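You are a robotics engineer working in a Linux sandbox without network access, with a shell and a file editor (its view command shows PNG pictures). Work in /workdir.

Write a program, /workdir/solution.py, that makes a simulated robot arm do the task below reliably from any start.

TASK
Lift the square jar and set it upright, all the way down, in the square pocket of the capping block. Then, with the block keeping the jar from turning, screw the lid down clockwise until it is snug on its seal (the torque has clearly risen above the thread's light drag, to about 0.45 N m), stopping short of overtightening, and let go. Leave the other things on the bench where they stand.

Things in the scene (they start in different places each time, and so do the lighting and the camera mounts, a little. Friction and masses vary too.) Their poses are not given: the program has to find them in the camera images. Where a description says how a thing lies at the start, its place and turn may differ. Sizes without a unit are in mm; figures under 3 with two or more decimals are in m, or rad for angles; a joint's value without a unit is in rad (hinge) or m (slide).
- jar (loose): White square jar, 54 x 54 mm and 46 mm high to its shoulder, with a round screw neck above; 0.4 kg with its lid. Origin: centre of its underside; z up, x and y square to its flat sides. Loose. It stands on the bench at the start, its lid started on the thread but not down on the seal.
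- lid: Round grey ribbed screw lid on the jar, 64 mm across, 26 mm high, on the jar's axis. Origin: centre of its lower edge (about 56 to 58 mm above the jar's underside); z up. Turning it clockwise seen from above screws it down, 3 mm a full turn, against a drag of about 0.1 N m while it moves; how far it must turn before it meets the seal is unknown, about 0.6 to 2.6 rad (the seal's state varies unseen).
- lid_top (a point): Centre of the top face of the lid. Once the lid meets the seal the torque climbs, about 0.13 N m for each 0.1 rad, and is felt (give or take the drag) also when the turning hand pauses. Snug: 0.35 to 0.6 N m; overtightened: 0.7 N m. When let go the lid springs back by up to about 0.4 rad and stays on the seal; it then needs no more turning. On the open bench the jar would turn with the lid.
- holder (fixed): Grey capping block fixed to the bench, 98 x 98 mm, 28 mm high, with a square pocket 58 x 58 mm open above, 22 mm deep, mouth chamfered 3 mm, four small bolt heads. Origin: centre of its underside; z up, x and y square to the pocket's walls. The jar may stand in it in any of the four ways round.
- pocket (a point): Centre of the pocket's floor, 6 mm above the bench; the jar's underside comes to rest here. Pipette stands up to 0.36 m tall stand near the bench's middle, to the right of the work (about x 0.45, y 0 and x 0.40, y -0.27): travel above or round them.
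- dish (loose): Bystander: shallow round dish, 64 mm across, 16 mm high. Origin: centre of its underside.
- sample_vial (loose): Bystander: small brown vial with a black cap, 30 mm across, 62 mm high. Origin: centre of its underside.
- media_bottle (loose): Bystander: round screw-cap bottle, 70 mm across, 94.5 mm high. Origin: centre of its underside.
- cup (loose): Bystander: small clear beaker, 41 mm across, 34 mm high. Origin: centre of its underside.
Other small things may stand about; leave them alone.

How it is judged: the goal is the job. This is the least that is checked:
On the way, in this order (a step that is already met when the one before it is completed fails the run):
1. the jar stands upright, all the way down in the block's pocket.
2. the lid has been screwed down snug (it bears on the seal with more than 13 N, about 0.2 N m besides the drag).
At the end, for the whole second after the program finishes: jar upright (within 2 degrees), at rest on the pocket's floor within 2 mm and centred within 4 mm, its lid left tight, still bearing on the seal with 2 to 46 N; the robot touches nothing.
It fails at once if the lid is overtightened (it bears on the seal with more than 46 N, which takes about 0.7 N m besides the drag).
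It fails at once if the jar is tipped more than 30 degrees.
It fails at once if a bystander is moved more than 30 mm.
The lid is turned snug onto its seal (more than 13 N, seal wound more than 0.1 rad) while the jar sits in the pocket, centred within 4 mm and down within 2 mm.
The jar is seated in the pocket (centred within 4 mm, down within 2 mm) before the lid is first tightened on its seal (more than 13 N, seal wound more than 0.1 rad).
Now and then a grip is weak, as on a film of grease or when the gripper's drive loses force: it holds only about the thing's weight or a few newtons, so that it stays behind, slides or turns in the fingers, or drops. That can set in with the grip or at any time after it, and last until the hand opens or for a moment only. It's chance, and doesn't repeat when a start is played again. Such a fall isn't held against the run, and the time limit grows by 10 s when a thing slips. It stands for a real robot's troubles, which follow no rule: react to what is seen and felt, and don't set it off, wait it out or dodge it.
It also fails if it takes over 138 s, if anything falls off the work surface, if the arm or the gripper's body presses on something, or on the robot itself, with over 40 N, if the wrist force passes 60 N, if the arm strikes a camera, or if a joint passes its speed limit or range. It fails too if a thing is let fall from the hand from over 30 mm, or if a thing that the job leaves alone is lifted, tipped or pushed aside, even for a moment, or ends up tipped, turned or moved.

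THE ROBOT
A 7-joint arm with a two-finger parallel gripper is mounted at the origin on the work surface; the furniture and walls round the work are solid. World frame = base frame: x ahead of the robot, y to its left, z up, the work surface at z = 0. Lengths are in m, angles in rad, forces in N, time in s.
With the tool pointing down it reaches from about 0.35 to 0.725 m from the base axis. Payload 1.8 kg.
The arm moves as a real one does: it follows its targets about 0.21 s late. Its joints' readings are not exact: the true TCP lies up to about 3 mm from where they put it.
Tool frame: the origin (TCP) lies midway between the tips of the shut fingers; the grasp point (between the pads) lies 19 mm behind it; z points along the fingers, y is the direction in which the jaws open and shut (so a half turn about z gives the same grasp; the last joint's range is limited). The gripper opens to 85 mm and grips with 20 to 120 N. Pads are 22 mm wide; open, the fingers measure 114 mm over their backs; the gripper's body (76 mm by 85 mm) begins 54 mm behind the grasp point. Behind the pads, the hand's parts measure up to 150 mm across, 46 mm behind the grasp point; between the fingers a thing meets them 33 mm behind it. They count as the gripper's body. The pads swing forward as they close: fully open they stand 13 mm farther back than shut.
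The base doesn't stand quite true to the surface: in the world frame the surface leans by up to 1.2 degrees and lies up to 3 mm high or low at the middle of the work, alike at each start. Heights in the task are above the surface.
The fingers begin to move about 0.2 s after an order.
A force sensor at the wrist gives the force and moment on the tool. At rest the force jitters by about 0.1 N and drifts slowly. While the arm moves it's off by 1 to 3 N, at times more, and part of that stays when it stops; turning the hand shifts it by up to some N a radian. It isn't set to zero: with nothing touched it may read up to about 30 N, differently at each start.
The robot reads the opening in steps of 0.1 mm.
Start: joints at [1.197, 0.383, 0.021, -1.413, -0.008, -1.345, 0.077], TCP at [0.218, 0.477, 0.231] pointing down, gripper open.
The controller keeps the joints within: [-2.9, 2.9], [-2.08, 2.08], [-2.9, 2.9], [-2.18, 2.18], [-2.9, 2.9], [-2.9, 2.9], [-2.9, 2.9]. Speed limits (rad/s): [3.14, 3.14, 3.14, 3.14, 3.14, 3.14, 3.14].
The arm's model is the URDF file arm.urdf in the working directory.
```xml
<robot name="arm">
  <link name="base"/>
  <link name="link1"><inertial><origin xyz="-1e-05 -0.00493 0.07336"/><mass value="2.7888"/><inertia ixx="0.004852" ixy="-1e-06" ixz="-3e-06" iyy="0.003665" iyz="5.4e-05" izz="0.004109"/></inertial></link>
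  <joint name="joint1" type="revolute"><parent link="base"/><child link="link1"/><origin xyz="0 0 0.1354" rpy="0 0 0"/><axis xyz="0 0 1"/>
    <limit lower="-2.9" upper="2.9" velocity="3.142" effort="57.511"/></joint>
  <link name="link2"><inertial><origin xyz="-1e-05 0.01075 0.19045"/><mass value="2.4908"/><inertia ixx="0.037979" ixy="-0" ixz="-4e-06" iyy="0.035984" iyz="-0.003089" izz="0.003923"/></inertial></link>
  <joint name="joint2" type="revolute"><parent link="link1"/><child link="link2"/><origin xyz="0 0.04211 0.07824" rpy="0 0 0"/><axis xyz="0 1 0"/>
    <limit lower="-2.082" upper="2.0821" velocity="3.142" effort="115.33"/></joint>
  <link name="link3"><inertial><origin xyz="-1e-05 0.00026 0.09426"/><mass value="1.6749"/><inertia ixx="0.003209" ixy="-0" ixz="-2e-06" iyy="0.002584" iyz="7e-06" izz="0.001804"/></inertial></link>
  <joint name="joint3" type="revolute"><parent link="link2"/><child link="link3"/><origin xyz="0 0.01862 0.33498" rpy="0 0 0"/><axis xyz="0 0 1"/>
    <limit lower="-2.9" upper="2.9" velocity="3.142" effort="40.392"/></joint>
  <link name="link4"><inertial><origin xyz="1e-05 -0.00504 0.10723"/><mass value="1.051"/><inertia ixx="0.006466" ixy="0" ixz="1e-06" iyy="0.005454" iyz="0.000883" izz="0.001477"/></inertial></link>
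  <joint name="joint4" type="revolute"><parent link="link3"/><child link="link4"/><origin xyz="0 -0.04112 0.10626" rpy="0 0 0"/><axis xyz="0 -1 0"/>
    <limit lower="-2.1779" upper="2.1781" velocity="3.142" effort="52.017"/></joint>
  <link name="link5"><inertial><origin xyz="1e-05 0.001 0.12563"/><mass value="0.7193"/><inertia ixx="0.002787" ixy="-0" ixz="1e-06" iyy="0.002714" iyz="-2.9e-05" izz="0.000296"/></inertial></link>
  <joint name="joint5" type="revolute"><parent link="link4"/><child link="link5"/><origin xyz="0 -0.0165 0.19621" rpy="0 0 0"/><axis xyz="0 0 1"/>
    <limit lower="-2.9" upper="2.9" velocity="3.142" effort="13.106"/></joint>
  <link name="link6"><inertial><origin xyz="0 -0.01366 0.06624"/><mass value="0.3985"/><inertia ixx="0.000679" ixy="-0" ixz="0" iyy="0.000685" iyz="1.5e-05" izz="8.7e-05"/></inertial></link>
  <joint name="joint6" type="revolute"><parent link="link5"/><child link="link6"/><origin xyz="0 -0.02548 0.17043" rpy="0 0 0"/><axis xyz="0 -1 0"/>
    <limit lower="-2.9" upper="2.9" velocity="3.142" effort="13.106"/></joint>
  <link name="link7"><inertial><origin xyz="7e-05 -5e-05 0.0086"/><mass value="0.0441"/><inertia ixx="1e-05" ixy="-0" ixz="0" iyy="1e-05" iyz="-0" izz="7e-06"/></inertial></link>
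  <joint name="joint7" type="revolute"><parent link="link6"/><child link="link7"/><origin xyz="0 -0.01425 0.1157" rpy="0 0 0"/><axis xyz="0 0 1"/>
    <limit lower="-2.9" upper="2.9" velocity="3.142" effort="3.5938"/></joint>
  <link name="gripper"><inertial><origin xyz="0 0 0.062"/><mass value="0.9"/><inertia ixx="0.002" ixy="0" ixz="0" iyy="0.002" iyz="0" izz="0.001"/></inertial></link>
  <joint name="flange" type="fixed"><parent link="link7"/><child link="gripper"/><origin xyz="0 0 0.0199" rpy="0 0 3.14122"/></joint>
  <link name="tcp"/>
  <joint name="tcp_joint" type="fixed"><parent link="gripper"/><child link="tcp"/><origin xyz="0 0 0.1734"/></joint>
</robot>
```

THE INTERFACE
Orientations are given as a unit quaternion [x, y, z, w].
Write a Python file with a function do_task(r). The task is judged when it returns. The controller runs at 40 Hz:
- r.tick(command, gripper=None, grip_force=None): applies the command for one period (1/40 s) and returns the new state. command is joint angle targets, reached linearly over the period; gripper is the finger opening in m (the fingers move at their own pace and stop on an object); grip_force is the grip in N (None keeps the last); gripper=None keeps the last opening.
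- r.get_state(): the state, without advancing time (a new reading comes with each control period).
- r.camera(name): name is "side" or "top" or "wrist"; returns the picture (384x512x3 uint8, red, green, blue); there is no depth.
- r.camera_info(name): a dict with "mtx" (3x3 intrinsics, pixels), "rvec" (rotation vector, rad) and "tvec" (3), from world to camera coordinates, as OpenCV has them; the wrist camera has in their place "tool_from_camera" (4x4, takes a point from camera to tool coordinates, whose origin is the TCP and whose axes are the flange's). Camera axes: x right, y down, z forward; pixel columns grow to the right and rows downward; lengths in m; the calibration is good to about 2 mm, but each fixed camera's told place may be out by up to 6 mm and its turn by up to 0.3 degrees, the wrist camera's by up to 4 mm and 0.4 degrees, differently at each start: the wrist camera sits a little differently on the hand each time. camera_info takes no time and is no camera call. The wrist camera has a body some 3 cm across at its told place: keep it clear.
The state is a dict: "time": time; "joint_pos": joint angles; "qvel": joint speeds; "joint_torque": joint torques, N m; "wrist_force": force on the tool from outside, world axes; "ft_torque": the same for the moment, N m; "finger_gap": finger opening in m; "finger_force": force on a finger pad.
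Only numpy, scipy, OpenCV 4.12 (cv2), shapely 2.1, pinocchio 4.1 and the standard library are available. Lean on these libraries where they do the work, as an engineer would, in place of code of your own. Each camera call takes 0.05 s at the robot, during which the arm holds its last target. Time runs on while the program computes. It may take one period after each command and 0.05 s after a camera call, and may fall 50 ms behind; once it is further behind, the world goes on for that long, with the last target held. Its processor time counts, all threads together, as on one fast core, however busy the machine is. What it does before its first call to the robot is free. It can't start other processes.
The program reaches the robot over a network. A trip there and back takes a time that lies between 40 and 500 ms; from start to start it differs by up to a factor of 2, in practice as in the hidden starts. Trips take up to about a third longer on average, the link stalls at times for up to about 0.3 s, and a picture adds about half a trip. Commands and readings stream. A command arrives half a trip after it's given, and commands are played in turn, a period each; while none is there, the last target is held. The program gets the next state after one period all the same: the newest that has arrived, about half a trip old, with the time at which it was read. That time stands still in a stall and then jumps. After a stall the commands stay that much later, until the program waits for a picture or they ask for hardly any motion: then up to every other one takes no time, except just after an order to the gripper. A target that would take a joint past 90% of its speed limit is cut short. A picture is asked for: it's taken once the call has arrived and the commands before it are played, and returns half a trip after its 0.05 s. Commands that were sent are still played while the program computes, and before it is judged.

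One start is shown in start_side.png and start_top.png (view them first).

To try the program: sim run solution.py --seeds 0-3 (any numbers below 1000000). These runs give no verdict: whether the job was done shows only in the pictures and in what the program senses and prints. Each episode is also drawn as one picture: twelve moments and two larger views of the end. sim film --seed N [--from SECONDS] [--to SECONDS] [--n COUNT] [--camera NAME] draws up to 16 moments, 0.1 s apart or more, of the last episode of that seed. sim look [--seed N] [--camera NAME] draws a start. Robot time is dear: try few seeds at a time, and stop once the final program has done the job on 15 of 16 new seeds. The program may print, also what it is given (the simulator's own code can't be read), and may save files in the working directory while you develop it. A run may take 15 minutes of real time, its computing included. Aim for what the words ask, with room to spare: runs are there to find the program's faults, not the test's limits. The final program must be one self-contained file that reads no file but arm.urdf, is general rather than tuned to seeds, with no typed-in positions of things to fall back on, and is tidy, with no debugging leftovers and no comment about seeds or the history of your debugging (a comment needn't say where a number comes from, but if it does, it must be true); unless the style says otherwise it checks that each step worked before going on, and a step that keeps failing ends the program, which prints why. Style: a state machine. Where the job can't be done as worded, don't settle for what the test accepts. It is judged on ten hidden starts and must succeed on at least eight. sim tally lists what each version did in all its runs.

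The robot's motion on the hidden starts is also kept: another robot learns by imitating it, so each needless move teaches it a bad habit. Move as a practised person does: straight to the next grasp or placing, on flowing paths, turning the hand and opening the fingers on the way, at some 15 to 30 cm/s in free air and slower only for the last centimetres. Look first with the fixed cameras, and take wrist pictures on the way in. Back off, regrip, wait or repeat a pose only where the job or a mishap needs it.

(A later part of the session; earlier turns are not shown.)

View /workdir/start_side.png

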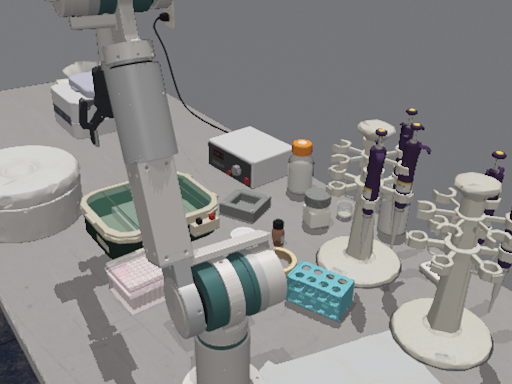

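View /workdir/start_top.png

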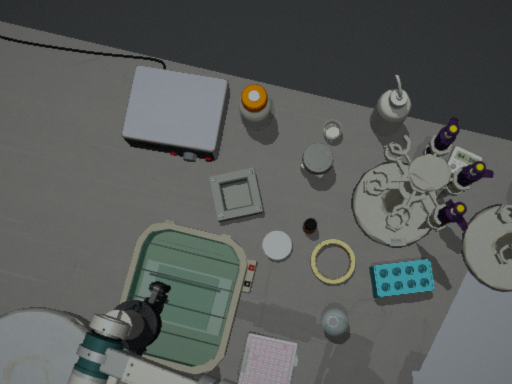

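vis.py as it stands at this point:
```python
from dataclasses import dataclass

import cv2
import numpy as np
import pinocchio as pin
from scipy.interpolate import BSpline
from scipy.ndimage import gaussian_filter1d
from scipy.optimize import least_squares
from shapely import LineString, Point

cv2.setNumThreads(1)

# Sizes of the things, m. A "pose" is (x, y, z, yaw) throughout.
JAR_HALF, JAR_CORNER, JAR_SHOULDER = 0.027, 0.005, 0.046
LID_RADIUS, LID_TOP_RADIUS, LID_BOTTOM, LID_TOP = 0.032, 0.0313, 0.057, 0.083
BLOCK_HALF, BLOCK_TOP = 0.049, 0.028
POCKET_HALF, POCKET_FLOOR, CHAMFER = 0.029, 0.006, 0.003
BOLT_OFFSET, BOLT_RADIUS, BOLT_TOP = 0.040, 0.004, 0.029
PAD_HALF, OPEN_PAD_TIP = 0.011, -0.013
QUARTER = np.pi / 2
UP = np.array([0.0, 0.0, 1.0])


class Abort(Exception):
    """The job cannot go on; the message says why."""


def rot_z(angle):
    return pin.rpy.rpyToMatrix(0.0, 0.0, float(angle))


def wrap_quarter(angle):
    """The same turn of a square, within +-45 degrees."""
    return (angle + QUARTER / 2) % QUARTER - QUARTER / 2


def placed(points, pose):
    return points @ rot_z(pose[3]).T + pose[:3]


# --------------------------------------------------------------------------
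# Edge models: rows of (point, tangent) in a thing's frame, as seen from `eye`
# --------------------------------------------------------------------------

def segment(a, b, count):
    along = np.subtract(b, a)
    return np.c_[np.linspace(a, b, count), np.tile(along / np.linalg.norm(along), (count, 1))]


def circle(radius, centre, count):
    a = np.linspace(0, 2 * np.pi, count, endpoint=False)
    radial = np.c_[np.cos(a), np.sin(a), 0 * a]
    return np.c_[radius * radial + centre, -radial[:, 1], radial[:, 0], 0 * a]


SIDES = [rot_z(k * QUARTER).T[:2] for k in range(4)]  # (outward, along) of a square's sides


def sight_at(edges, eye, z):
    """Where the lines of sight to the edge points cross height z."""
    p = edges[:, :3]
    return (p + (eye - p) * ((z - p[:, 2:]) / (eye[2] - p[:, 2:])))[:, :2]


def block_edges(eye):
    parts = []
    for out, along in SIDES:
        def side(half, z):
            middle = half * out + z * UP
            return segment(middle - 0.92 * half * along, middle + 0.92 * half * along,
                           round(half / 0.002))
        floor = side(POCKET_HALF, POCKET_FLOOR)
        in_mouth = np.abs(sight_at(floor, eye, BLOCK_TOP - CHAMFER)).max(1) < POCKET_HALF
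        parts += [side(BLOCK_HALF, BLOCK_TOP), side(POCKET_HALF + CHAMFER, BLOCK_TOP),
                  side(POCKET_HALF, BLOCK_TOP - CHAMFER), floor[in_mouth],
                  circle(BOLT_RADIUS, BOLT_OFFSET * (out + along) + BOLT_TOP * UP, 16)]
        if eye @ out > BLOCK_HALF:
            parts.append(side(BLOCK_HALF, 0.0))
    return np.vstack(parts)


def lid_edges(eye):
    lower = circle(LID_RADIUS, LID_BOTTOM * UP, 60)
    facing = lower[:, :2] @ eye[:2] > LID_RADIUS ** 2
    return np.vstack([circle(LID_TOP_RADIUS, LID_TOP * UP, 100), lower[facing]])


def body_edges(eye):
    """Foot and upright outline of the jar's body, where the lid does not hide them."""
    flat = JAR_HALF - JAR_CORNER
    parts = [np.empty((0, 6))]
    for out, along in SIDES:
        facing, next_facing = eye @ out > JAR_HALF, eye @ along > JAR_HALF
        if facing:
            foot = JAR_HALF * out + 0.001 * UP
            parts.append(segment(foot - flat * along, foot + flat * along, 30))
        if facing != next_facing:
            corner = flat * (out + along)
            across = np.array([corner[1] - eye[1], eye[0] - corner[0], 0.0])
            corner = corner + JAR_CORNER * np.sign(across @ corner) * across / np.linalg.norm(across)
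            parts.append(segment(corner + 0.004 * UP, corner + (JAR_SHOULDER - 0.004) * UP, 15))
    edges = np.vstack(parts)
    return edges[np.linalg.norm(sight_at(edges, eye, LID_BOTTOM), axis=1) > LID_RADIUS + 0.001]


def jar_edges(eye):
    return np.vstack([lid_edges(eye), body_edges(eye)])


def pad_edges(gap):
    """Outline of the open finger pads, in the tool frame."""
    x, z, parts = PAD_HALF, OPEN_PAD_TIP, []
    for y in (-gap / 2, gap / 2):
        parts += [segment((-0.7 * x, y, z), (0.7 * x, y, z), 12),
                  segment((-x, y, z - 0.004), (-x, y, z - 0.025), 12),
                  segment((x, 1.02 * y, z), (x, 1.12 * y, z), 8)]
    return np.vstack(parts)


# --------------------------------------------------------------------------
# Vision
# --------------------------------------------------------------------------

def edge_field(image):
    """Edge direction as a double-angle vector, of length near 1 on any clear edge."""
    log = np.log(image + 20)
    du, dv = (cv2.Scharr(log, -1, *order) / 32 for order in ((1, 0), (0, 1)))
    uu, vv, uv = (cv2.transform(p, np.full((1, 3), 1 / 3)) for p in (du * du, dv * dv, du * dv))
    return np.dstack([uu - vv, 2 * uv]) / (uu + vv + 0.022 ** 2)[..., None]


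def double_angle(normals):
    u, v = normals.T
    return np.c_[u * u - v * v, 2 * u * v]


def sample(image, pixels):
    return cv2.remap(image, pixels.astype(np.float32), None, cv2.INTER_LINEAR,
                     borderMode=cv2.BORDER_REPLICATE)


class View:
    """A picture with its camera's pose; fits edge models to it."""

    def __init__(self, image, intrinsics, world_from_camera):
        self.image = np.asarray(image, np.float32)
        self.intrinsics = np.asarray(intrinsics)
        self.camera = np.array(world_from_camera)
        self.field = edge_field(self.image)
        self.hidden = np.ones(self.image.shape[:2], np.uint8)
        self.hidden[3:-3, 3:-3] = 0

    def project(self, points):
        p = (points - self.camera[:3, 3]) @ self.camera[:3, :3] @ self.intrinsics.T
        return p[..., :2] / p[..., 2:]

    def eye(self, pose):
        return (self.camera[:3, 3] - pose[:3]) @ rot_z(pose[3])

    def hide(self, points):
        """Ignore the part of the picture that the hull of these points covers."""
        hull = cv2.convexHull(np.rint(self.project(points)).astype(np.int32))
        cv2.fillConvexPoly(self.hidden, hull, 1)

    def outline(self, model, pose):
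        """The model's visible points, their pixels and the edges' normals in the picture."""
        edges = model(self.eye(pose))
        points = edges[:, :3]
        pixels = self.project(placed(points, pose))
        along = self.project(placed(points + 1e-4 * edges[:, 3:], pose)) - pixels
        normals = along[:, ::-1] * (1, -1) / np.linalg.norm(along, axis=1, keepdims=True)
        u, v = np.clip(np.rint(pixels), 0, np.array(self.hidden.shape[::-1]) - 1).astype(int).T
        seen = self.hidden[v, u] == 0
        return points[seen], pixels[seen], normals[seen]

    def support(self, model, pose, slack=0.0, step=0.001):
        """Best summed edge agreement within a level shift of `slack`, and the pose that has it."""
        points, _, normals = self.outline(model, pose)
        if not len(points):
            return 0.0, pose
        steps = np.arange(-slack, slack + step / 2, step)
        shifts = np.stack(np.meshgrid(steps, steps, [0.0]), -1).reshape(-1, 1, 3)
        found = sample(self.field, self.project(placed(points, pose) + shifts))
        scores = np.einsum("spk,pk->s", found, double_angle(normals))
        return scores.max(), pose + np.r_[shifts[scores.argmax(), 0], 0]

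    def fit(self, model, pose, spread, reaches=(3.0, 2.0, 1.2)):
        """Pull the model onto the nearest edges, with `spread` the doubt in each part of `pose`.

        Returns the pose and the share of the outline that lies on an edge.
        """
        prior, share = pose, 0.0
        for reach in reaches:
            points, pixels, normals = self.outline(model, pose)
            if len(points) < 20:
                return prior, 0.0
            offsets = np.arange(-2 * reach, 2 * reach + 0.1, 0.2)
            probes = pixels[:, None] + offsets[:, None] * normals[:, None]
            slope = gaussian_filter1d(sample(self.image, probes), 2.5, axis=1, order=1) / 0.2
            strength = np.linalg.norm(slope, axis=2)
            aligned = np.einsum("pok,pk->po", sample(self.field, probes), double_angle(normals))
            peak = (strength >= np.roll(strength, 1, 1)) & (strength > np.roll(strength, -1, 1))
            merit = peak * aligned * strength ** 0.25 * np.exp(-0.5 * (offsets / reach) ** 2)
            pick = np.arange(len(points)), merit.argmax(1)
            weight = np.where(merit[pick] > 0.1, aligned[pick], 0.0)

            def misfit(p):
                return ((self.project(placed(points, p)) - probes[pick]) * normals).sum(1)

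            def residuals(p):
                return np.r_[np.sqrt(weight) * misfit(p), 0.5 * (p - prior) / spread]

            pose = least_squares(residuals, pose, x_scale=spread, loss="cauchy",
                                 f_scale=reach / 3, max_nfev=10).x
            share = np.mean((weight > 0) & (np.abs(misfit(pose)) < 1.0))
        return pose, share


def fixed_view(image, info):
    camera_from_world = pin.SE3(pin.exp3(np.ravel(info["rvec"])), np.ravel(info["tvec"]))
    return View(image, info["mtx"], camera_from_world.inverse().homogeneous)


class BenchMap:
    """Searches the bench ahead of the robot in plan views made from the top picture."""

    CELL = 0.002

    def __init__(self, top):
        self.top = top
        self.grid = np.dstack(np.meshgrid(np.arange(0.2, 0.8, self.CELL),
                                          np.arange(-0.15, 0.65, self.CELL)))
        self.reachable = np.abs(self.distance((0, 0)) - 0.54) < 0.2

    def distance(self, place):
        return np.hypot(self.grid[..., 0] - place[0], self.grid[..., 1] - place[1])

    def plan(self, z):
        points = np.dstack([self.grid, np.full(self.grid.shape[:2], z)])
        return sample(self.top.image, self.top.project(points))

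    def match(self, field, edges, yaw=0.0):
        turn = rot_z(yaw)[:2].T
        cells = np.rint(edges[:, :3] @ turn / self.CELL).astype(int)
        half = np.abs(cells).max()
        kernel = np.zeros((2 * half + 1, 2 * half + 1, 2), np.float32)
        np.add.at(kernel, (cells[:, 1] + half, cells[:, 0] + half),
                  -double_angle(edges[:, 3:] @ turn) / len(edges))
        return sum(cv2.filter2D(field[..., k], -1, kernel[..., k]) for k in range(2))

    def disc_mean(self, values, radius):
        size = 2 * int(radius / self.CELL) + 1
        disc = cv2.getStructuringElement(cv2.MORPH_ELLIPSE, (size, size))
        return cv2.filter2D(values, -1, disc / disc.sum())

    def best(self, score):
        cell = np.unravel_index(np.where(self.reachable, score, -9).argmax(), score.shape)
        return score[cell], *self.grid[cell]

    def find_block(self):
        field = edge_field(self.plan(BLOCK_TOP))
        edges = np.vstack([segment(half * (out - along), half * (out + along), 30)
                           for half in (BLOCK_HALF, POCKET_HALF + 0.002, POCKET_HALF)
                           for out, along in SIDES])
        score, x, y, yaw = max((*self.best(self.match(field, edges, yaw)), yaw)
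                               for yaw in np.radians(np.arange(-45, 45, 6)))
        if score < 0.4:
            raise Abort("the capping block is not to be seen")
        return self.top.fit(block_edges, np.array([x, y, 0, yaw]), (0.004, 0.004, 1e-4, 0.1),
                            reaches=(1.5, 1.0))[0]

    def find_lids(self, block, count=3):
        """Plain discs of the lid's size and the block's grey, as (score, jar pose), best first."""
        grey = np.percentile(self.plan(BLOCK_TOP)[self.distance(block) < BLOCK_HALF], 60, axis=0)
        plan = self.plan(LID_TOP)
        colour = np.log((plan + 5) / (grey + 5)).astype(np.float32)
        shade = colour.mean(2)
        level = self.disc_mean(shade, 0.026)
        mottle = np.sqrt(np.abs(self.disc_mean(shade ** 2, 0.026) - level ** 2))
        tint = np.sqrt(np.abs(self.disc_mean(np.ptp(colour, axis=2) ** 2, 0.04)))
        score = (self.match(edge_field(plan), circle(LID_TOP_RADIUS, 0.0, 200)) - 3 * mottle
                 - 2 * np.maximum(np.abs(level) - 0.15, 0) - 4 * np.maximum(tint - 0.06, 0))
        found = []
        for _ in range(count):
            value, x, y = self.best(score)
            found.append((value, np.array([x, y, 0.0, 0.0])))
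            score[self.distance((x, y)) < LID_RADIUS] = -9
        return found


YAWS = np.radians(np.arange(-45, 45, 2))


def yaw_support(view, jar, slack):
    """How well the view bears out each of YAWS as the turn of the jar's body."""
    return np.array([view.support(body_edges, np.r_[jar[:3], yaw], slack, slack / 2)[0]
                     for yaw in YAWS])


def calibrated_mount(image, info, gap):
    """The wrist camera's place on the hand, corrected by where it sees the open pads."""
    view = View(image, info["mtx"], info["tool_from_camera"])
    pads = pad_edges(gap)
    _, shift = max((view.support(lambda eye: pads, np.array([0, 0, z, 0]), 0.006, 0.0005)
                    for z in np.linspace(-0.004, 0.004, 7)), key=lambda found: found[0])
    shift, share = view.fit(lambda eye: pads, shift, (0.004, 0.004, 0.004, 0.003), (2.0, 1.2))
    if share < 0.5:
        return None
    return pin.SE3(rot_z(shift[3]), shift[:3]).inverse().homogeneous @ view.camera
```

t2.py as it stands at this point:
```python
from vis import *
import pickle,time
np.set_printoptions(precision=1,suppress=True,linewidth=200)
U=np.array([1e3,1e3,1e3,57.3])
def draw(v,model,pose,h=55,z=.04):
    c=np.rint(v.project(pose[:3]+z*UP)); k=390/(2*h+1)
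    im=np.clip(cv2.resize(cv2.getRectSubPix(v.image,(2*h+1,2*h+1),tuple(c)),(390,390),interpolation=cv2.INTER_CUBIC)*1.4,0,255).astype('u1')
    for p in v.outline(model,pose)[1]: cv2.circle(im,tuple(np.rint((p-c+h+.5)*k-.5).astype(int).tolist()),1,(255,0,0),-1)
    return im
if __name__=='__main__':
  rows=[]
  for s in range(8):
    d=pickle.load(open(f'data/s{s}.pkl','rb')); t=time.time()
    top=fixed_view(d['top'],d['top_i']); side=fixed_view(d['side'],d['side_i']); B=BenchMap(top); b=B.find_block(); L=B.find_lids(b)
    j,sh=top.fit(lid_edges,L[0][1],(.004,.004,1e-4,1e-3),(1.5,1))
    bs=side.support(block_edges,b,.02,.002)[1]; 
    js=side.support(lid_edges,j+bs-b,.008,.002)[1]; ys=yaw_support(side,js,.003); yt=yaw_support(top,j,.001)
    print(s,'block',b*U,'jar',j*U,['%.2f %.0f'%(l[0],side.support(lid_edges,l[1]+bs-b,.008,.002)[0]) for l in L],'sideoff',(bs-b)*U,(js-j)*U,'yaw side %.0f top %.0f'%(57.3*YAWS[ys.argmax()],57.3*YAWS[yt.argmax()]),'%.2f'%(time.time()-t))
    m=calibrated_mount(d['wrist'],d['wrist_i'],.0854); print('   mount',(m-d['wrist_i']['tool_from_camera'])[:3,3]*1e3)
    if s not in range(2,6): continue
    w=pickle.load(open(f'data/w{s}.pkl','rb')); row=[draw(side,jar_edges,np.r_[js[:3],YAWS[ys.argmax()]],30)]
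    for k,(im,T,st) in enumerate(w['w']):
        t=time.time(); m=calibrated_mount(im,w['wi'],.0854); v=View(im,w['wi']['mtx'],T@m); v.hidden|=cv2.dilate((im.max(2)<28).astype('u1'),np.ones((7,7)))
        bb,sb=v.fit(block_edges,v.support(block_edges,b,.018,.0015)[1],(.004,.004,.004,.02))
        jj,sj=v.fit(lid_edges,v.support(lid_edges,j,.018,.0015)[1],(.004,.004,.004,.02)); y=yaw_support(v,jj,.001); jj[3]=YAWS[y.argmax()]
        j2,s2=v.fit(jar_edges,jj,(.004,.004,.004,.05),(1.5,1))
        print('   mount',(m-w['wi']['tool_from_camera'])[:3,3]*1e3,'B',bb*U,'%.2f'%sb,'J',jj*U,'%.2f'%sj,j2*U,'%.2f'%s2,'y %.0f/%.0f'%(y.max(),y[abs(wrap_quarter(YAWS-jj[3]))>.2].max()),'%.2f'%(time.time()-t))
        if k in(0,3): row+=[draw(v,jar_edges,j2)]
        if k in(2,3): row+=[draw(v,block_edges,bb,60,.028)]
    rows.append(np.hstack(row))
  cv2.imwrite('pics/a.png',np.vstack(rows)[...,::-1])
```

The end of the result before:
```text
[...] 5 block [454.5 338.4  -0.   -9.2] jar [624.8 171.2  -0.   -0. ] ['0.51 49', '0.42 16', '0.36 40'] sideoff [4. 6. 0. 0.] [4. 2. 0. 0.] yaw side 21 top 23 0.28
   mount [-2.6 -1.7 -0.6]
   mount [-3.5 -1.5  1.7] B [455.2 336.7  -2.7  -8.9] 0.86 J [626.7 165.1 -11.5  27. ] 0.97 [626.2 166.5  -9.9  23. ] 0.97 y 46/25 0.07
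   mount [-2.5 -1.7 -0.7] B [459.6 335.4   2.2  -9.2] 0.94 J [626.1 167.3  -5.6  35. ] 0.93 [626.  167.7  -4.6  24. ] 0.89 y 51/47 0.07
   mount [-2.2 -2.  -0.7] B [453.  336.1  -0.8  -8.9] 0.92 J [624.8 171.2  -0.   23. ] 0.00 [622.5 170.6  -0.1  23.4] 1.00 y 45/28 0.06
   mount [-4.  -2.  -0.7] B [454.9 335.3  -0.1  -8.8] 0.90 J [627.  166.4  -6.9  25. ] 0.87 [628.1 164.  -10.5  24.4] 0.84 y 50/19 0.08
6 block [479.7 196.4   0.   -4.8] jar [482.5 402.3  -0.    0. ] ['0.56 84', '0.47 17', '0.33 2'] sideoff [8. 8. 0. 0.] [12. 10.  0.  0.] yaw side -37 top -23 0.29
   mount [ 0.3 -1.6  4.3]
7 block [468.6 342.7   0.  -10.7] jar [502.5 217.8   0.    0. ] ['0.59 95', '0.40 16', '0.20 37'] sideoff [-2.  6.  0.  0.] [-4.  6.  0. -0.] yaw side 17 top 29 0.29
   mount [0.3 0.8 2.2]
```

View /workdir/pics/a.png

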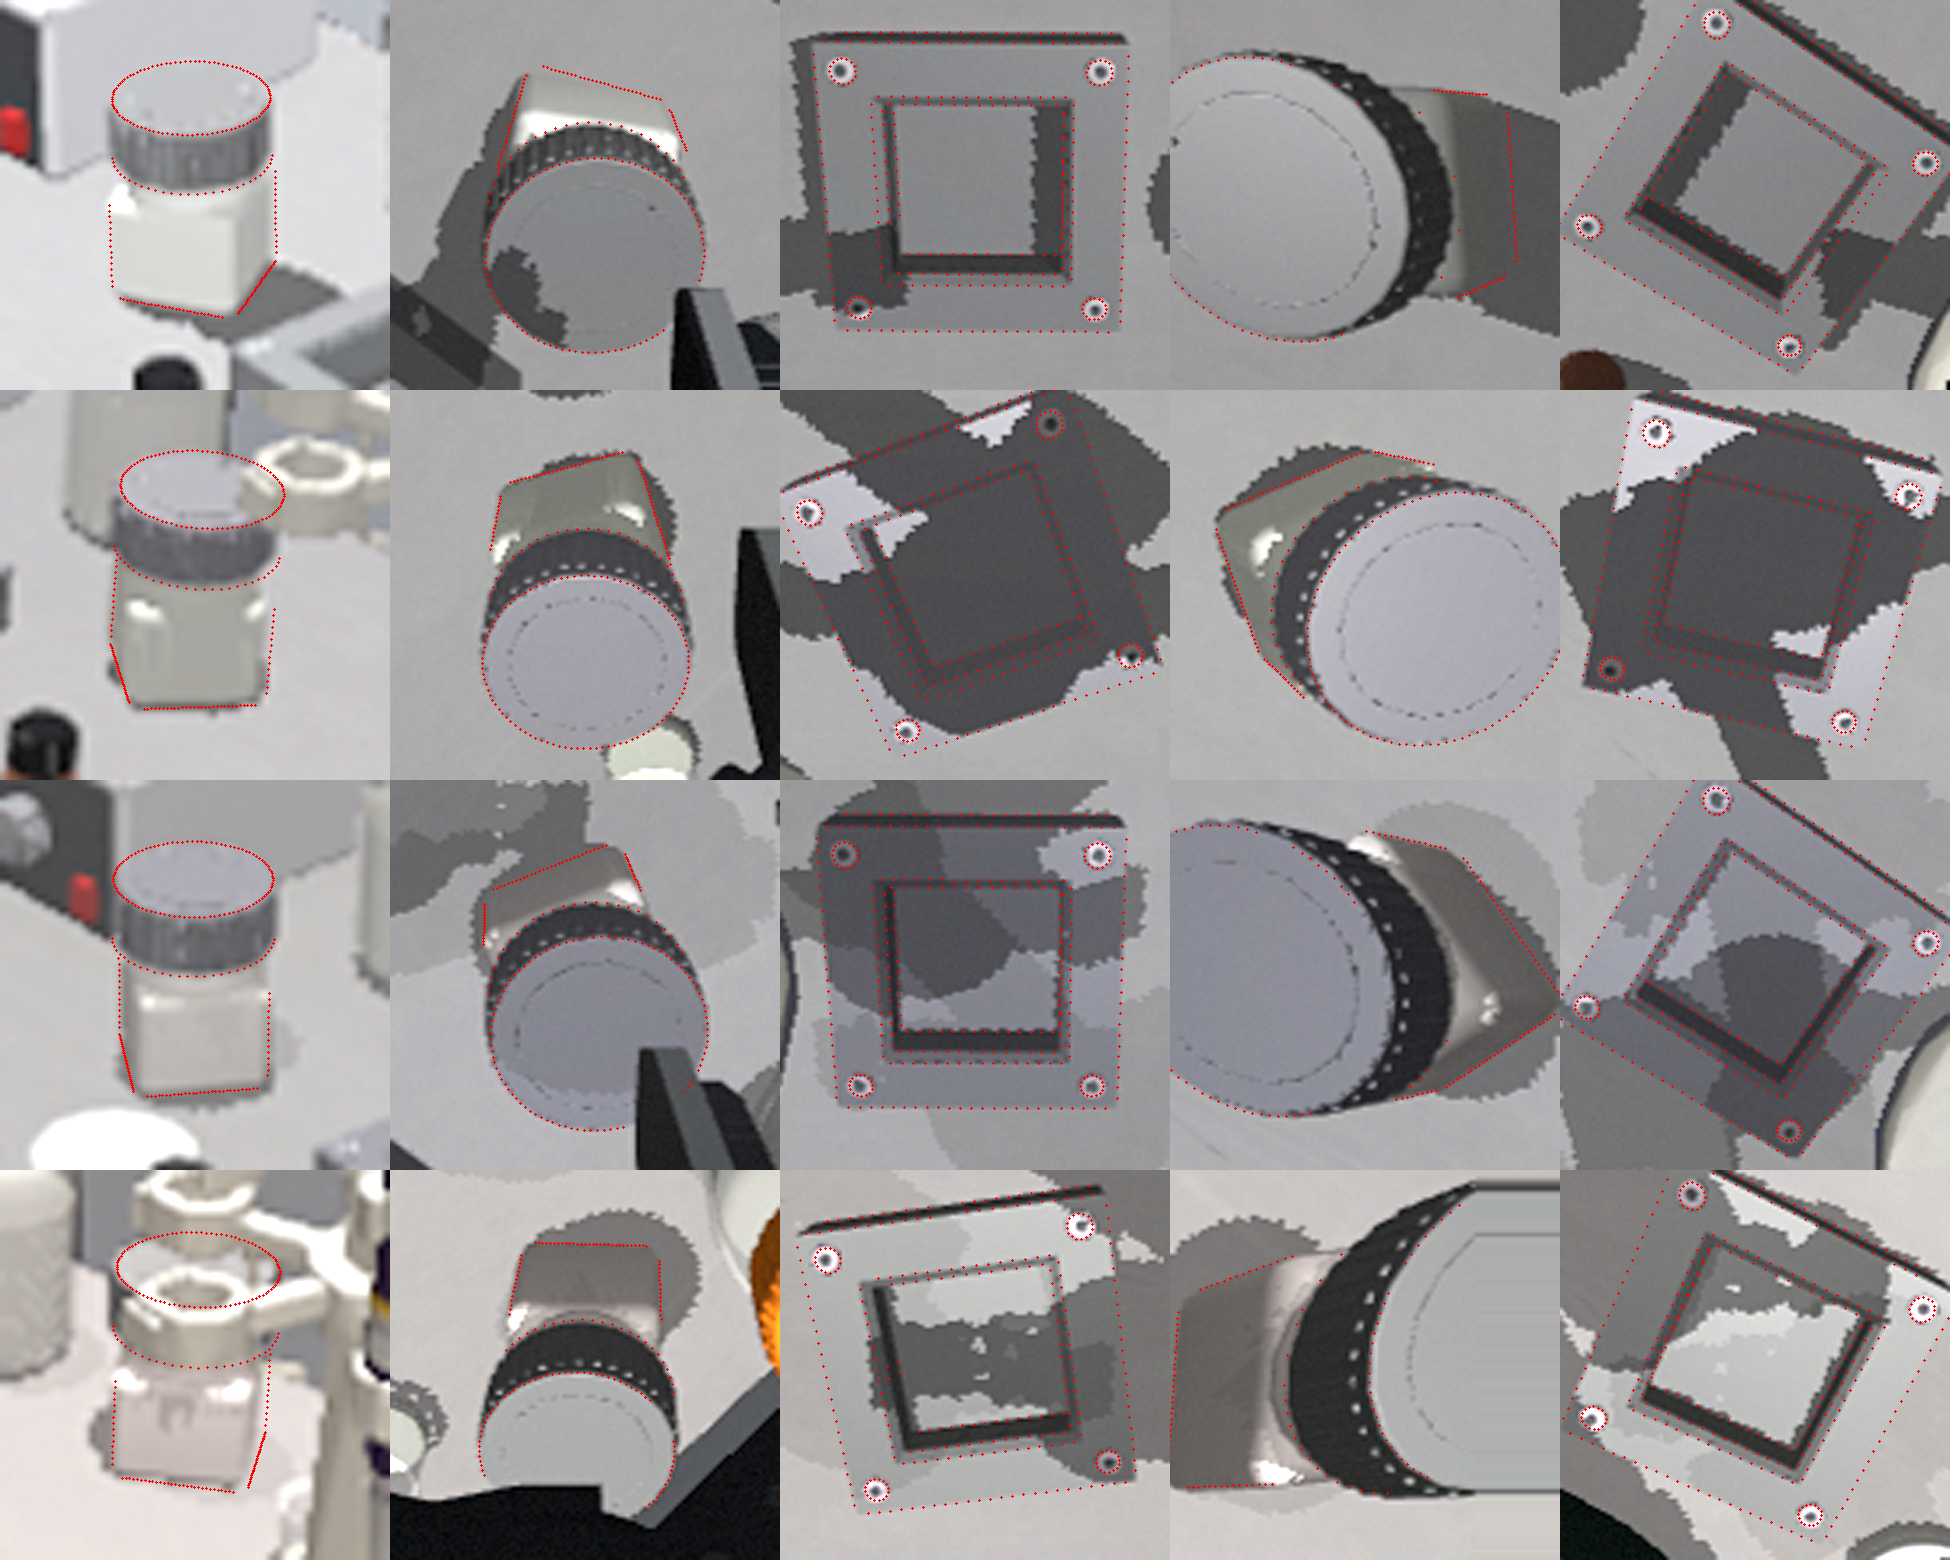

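```bash
cd /workdir; python3 - <<'E'
s=open('vis.py').read()
s=s.replace("strength ** 0.25","np.sqrt(strength)").replace("max_nfev=10","max_nfev=15")
s=s.replace("0.032, 0.0313,","0.0315, 0.0306,")
s=s.replace("""            foot = JAR_HALF * out + 0.001 * UP
""","""            rise = np.arctan2(eye[2], eye @ out - JAR_HALF)
            foot = flat * out + JAR_CORNER * (np.sin(rise) * out + (1 - np.cos(rise)) * UP)
""")
s=s.replace("""        parts += [segment((-0.7 * x, y, z), (0.7 * x, y, z), 12),
                  segment((-x, y, z - 0.004), (-x, y, z - 0.025), 12),
                  segment((x, 1.02 * y, z), (x, 1.12 * y, z), 8)]""","""        back = y + np.sign(y) * PAD_RUBBER
        parts += [segment((-0.6 * x, y, z), (0.6 * x, y, z), 16),
                  segment((-x, y, z - 0.005), (-x, y, z - 0.025), 20),
                  segment((x, back, z - 0.005), (x, back, z - 0.030), 20),
                  segment((x, 1.02 * y, z - 0.0012), (x, 1.12 * y, z - 0.0012), 6)]""")
s=s.replace("PAD_HALF, OPEN_PAD_TIP = 0.011, -0.013","PAD_HALF, PAD_RUBBER, OPEN_PAD_TIP = 0.011, 0.002, -0.013")
s=s.replace("""View(image, info["mtx"], info["tool_from_camera"])""","""View(np.minimum(image, 60), info["mtx"], info["tool_from_camera"])""")
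s=s.replace("(0.004, 0.004, 0.004, 0.003), (2.0, 1.2))","(0.004, 0.004, 0.004, 0.003))")
open('vis.py','w').write(s)
E
cat > t3.py <<'E'
from t2 import *
import vis
W={s:pickle.load(open(f'data/w{s}.pkl','rb')) for s in range(2,6)}
rows=[]
for s,w in W.items():
    im=w['w'][2][0]; m=calibrated_mount(im,w['wi'],.0854); v=View(im*1.5,w['wi']['mtx'],m)
    rows.append(np.vstack([cv2.resize(draw(v,lambda e:pad_edges(.0854)-[0,y,-.025,0,0,0],np.array([0,y,-.025,0]),36,0),(500,500)) for y in (-.045,.045)]))
cv2.imwrite('pics/b.png',np.hstack(rows)[...,::-1])
E
python3 t3.py; python3 t2.py
```

View /workdir/pics/b.png

```text
0 block [600.2 194.7   0.  -19.6] jar [468.4 416.2   0.   -0. ] ['0.58 103', '0.35 12', '0.14 13'] sideoff [-18.  -4.   0.   0.] [-12.  -2.  -0.   0.] yaw side 11 top 3 0.32
   mount [ 1.8 -1.7  2.7]
1 block [461.6 281.4  -0.   17.8] jar [537.5 157.    0.   -0. ] ['0.57 69', '0.34 13', '0.13 2'] sideoff [  4. -14.   0.   0.] [  2. -14.   0.  -0.] yaw side -41 top -43 0.32
   mount [1.6 1.4 1.6]
2 block [506.3 172.8   0.  -16.5] jar [545.6 302.3   0.   -0. ] ['0.56 61', '0.21 28', '0.21 17'] sideoff [ 2. 10.  0.  0.] [4. 8. 0. 0.] yaw side 17 top 19 0.31
   mount [ 2.6 -1.7  0.7]
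   mount [ 2.5 -1.9  0.4] B [501.2 167.3  -1.4 -16.5] 0.93 J [540.1 297.4   0.2   1. ] 0.89 [540.2 297.3   0.1  10. ] 0.78 y 30/24 0.10
   mount [ 2.4 -1.2  0.7] B [499.2 171.3  -1.6 -16.5] 0.89 J [539.1 301.3   1.1  25. ] 0.90 [539.1 300.8   0.1  21.1] 0.88 y 51/31 0.10
   mount [ 3.  -2.4  0.4] B [498.7 170.7  -1.4 -16.1] 0.92 J [536.4 299.5  -0.1  17. ] 0.95 [536.8 299.9  -1.   16.4] 0.87 y 37/20 0.09
   mount [ 2.9 -2.1  0.6] B [500.8 169.5  -1.2 -16.2] 0.91 J [539.4 296.5   0.6   9. ] 0.93 [539.7 296.2   0.9  13.4] 0.69 y 21/12 0.09
3 block [500.9 298.2  -0.    3.4] jar [566.1 177.3  -0.    0. ] ['0.70 76', '0.39 7', '0.31 31'] sideoff [0. 2. 0. 0.] [ 0.  0.  0. -0.] yaw side 43 top 41 0.30
   mount [-0.5 -1.3  3.1]
   mount [-0.5 -1.   3.2] B [500.4 298.9  -1.6   3.1] 0.88 J [564.9 178.8  -1.1  41. ] 0.91 [565.2 177.4  -2.7  40.5] 0.93 y 58/41 0.10
   mount [-0.5 -1.2  3.1] B [500.  299.4  -1.3   3.2] 0.92 J [565.1 179.3  -1.5  43. ] 0.85 [564.3 178.2  -3.9  42.2] 0.84 y 61/32 0.10
   mount [ 0.5 -3.6  3. ] B [498.2 300.5  -1.6   5. ] 0.87 J [569.8 179.5  -5.5 -41. ] 0.93 [567.5 181.4  -2.4 -44. ] 0.86 y 55/33 0.11
   mount [-0.6 -0.8  3.5] B [500.5 301.3  -1.1   3.1] 0.88 J [565.5 181.2  -1.4  43. ] 0.87 [564.6 179.9  -3.3  42.1] 0.87 y 72/37 0.10
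4 block [482.5 157.   -0.  -17. ] jar [510.9 318.1   0.   -0. ] ['0.55 91', '0.38 10', '0.35 16'] sideoff [ 0. -4.  0.  0.] [ 0. -4.  0.  0.] yaw side -45 top -41 0.30
   mount [-1.2 -0.3 -1.9]
   mount [-0.  -2.8 -1.8] B [492.6 154.5  -0.7 -15.4] 0.98 J [516.6 316.8   0.1 -19. ] 0.94 [516.2 317.    0.6 -31.2] 0.76 y 27/26 0.10
   mount [-0.6 -1.4 -1.9] B [490.1 153.2  -1.  -16.2] 0.97 J [516.8 315.1  -0.7  39. ] 0.92 [516.6 315.   -0.8  45.6] 0.86 y 52/41 0.10
   mount [-0.6 -1.5 -1.8] B [487.7 153.4  -1.8 -16.1] 0.93 J [513.2 314.9  -1.5 -43. ] 0.87 [513.  314.8  -1.2 -41. ] 0.85 y 35/19 0.11
   mount [-0.6 -1.4 -1.7] B [488.8 153.8  -1.5 -16.4] 0.94 J [516.  312.7   1.5 -43. ] 0.86 [514.6 316.1  -2.6 -42.5] 0.81 y 52/32 0.10
5 block [454.6 338.4  -0.   -9.1] jar [624.2 171.4   0.    0. ] ['0.54 49', '0.53 43', '0.44 15'] sideoff [4. 6. 0. 0.] [4. 2. 0. 0.] yaw side 25 top 23 0.31
   mount [-3.5 -1.6 -0.5]
   mount [-2.9 -2.3 -0.6] B [454.5 336.2  -0.5  -8.5] 0.90 J [625.4 170.8  -3.6  27. ] 0.87 [625.3 171.2  -3.2  24.3] 0.89 y 51/23 0.09
   mount [-3.1 -1.7 -0.6] B [459.6 334.2   2.5  -9.2] 0.95 J [626.8 168.4  -0.8  25. ] 0.88 [626.6 168.3  -1.1  24.8] 0.94 y 52/36 0.09
   mount [-2.8 -2.7 -0.5] B [453.9 336.   -1.1  -8.3] 0.93 J [624.2 171.4   0.   25. ] 0.00 [625.5 171.8  -3.3  24.4] 0.99 y 47/26 0.08
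   mount [-2.8 -2.6 -0.5] B [456.  335.6  -0.4  -8.4] 0.91 J [627.7 171.4  -3.1  25. ] 0.75 [628.6 169.1  -6.4  25.6] 0.90 y 52/18 0.10
6 block [479.7 196.4   0.   -4.8] jar [482.5 400.9  -0.    0. ] ['0.66 88', '0.53 16', '0.31 1'] sideoff [8. 8. 0. 0.] [12. 10.  0. -0.] yaw side 43 top -35 0.31
   mount [-0.4 -1.9  4.2]
7 block [468.6 342.6   0.  -10.7] jar [502.1 218.3   0.    0. ] ['0.57 100', '0.40 16', '0.28 38'] sideoff [-2.  6.  0.  0.] [-4.  6.  0.  0.] yaw side 23 top 29 0.31
   mount [-0.6  0.6  2.2]
```

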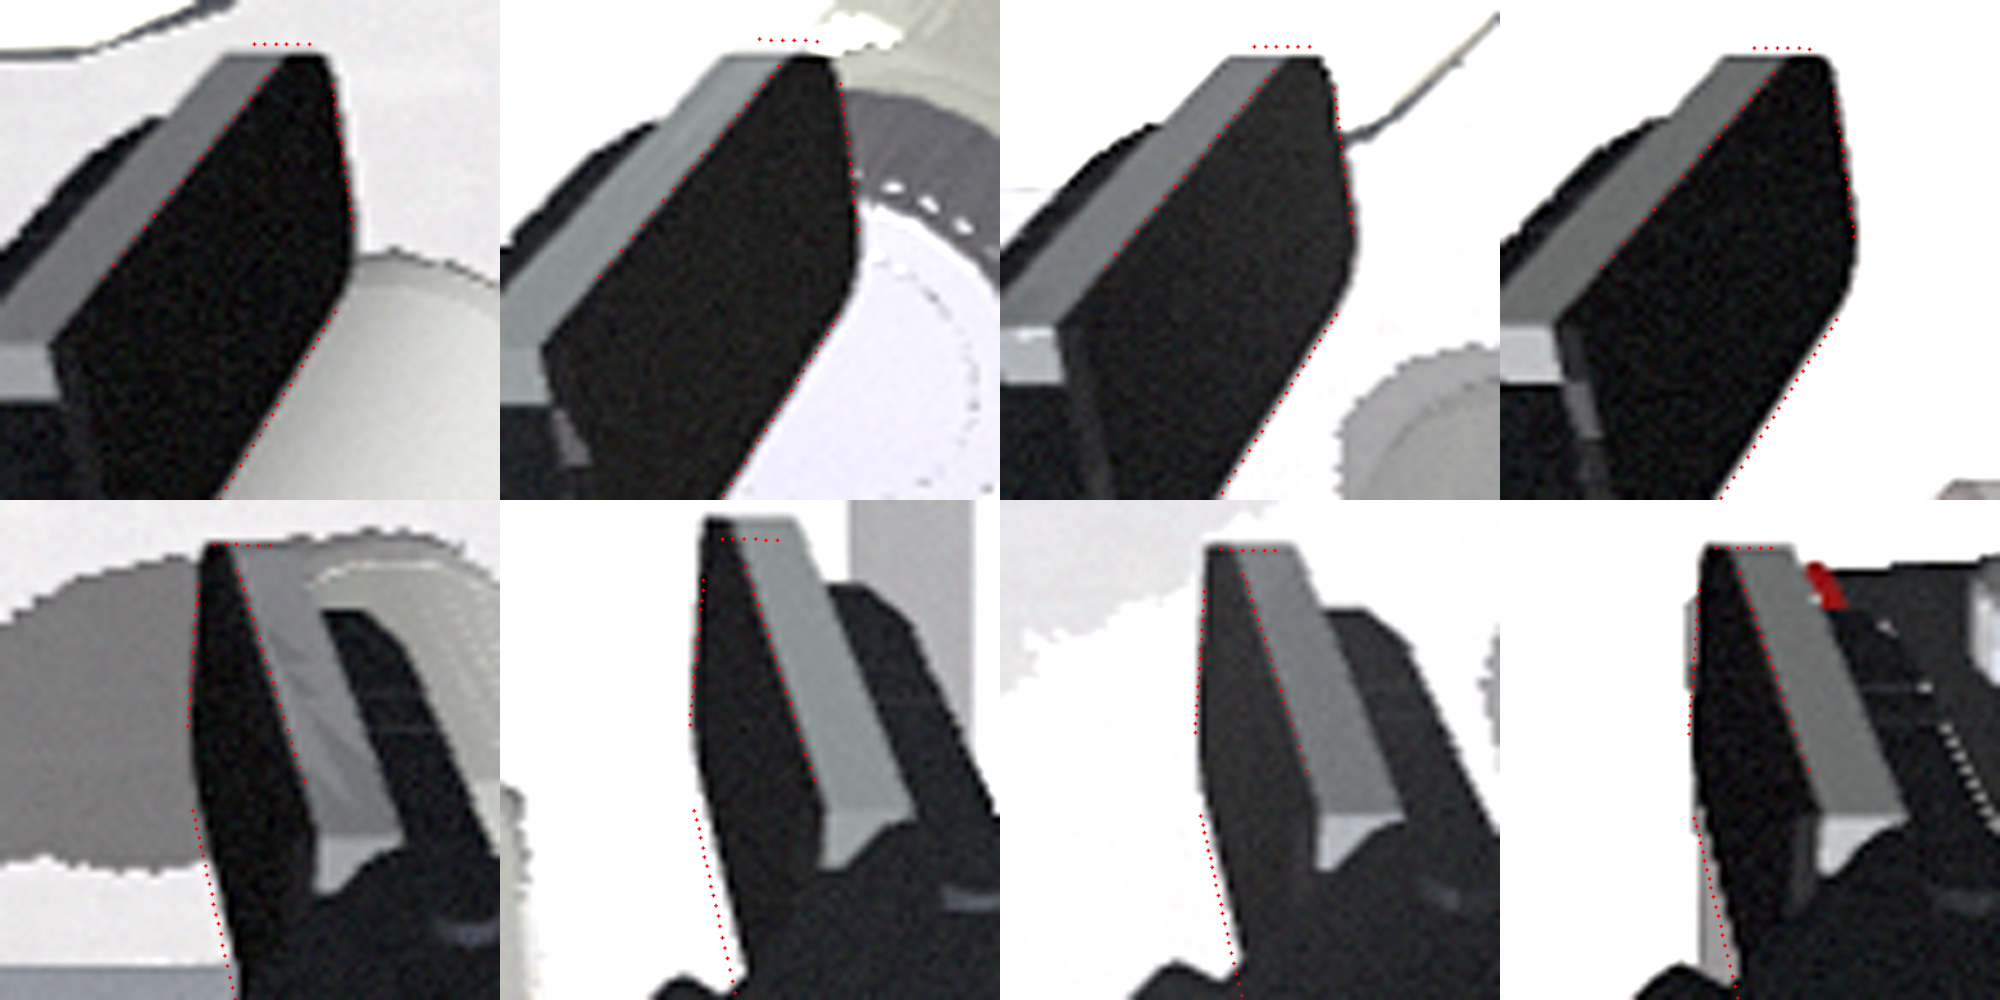

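```bash
cd /workdir; python3 - <<'E'
s=open('vis.py').read()
s=s.replace("""                return np.r_[np.sqrt(weight) * misfit(p), 0.5 * (p - prior) / spread]

            pose = least_squares(residuals, pose, x_scale=spread, loss="cauchy",
                                 f_scale=reach / 3, max_nfev=10).x
""","""                capped = reach / 2 * np.arctan(misfit(p) / (reach / 2))
                return np.r_[np.sqrt(weight) * capped, (p - prior) / spread]

            pose = least_squares(residuals, pose, x_scale=spread, ftol=1e-3, max_nfev=12).x
""")
s=s.replace("(0.004, 0.004, 0.004, 0.003))","(0.004, 0.004, 0.004, 0.001))")
open('vis.py','w').write(s)
E
cat > t4.py <<'E'
from t2 import *
import vis
W={s:pickle.load(open(f'data/w{s}.pkl','rb')) for s in range(2,6)}
np.set_printoptions(precision=2)
for rub in (.0008,.0012,.0016):
  vis.PAD_RUBBER=rub; R=[];Ms=[]
  for s,w in W.items():
    for im,_,_ in w['w']:
        m=calibrated_mount(im,w['wi'],.0854); v=View(np.minimum(im,60),w['wi']['mtx'],m); Ms.append((m-w['wi']['tool_from_camera'])[:3,3]*1e3)
        _,px,n=v.outline(lambda e:pad_edges(.0854),np.zeros(4)); o=np.arange(-3,3.01,.1)
        g=np.abs(gaussian_filter1d(sample(v.image,px[:,None]+o[:,None]*n[:,None]).mean(2),5,axis=1,order=1)); r=o[g.argmax(1)]
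        R.append([np.median(x) for x in np.split(r,np.cumsum([16,20,20,6]*2)[:-1])])
  print(rub,np.mean(R,0),np.std(R,0)); Ms=np.reshape(Ms,(4,4,3)); print(Ms.mean(1).ravel(),Ms.std(1).mean(0))
print(n[np.cumsum([16,20,20,6]*2)-1].T)
E
python3 t4.py
```

```text
0.0008 [-0.06  0.09 -0.01  1.1   0.32 -0.28  0.38 -2.47] [0.35 0.11 0.06 1.92 0.23 0.12 0.11 0.69]
[ 0.95 -1.43  0.61 -2.33 -1.    3.25 -2.55 -0.96 -1.5  -4.69 -2.19 -0.17] [0.1  0.23 0.18]
0.0012 [-0.08 -0.23  0.13  1.82  0.16  0.1   0.02 -2.19] [0.38 0.12 0.06 1.   0.15 0.11 0.06 0.7 ]
[ 1.54 -1.66  0.57 -1.93 -0.94  3.24 -2.15 -0.91 -1.59 -4.21 -2.16 -0.33] [0.11 0.22 0.17]
0.0016 [-0.17 -0.62  0.12  1.47  0.02  0.63 -0.18 -1.32] [0.41 0.28 0.05 0.94 0.07 0.24 0.15 0.92]
[ 2.28 -2.15  0.56 -1.33 -0.85  3.18 -1.61 -0.81 -1.71 -3.42 -2.61 -0.4 ] [0.13 0.33 0.15]
[[-0.99  0.84  0.75 -0.02 -1.    0.97  0.95  0.02]
 [ 0.13  0.55  0.66  1.   -0.08 -0.24 -0.33 -1.  ]]
```

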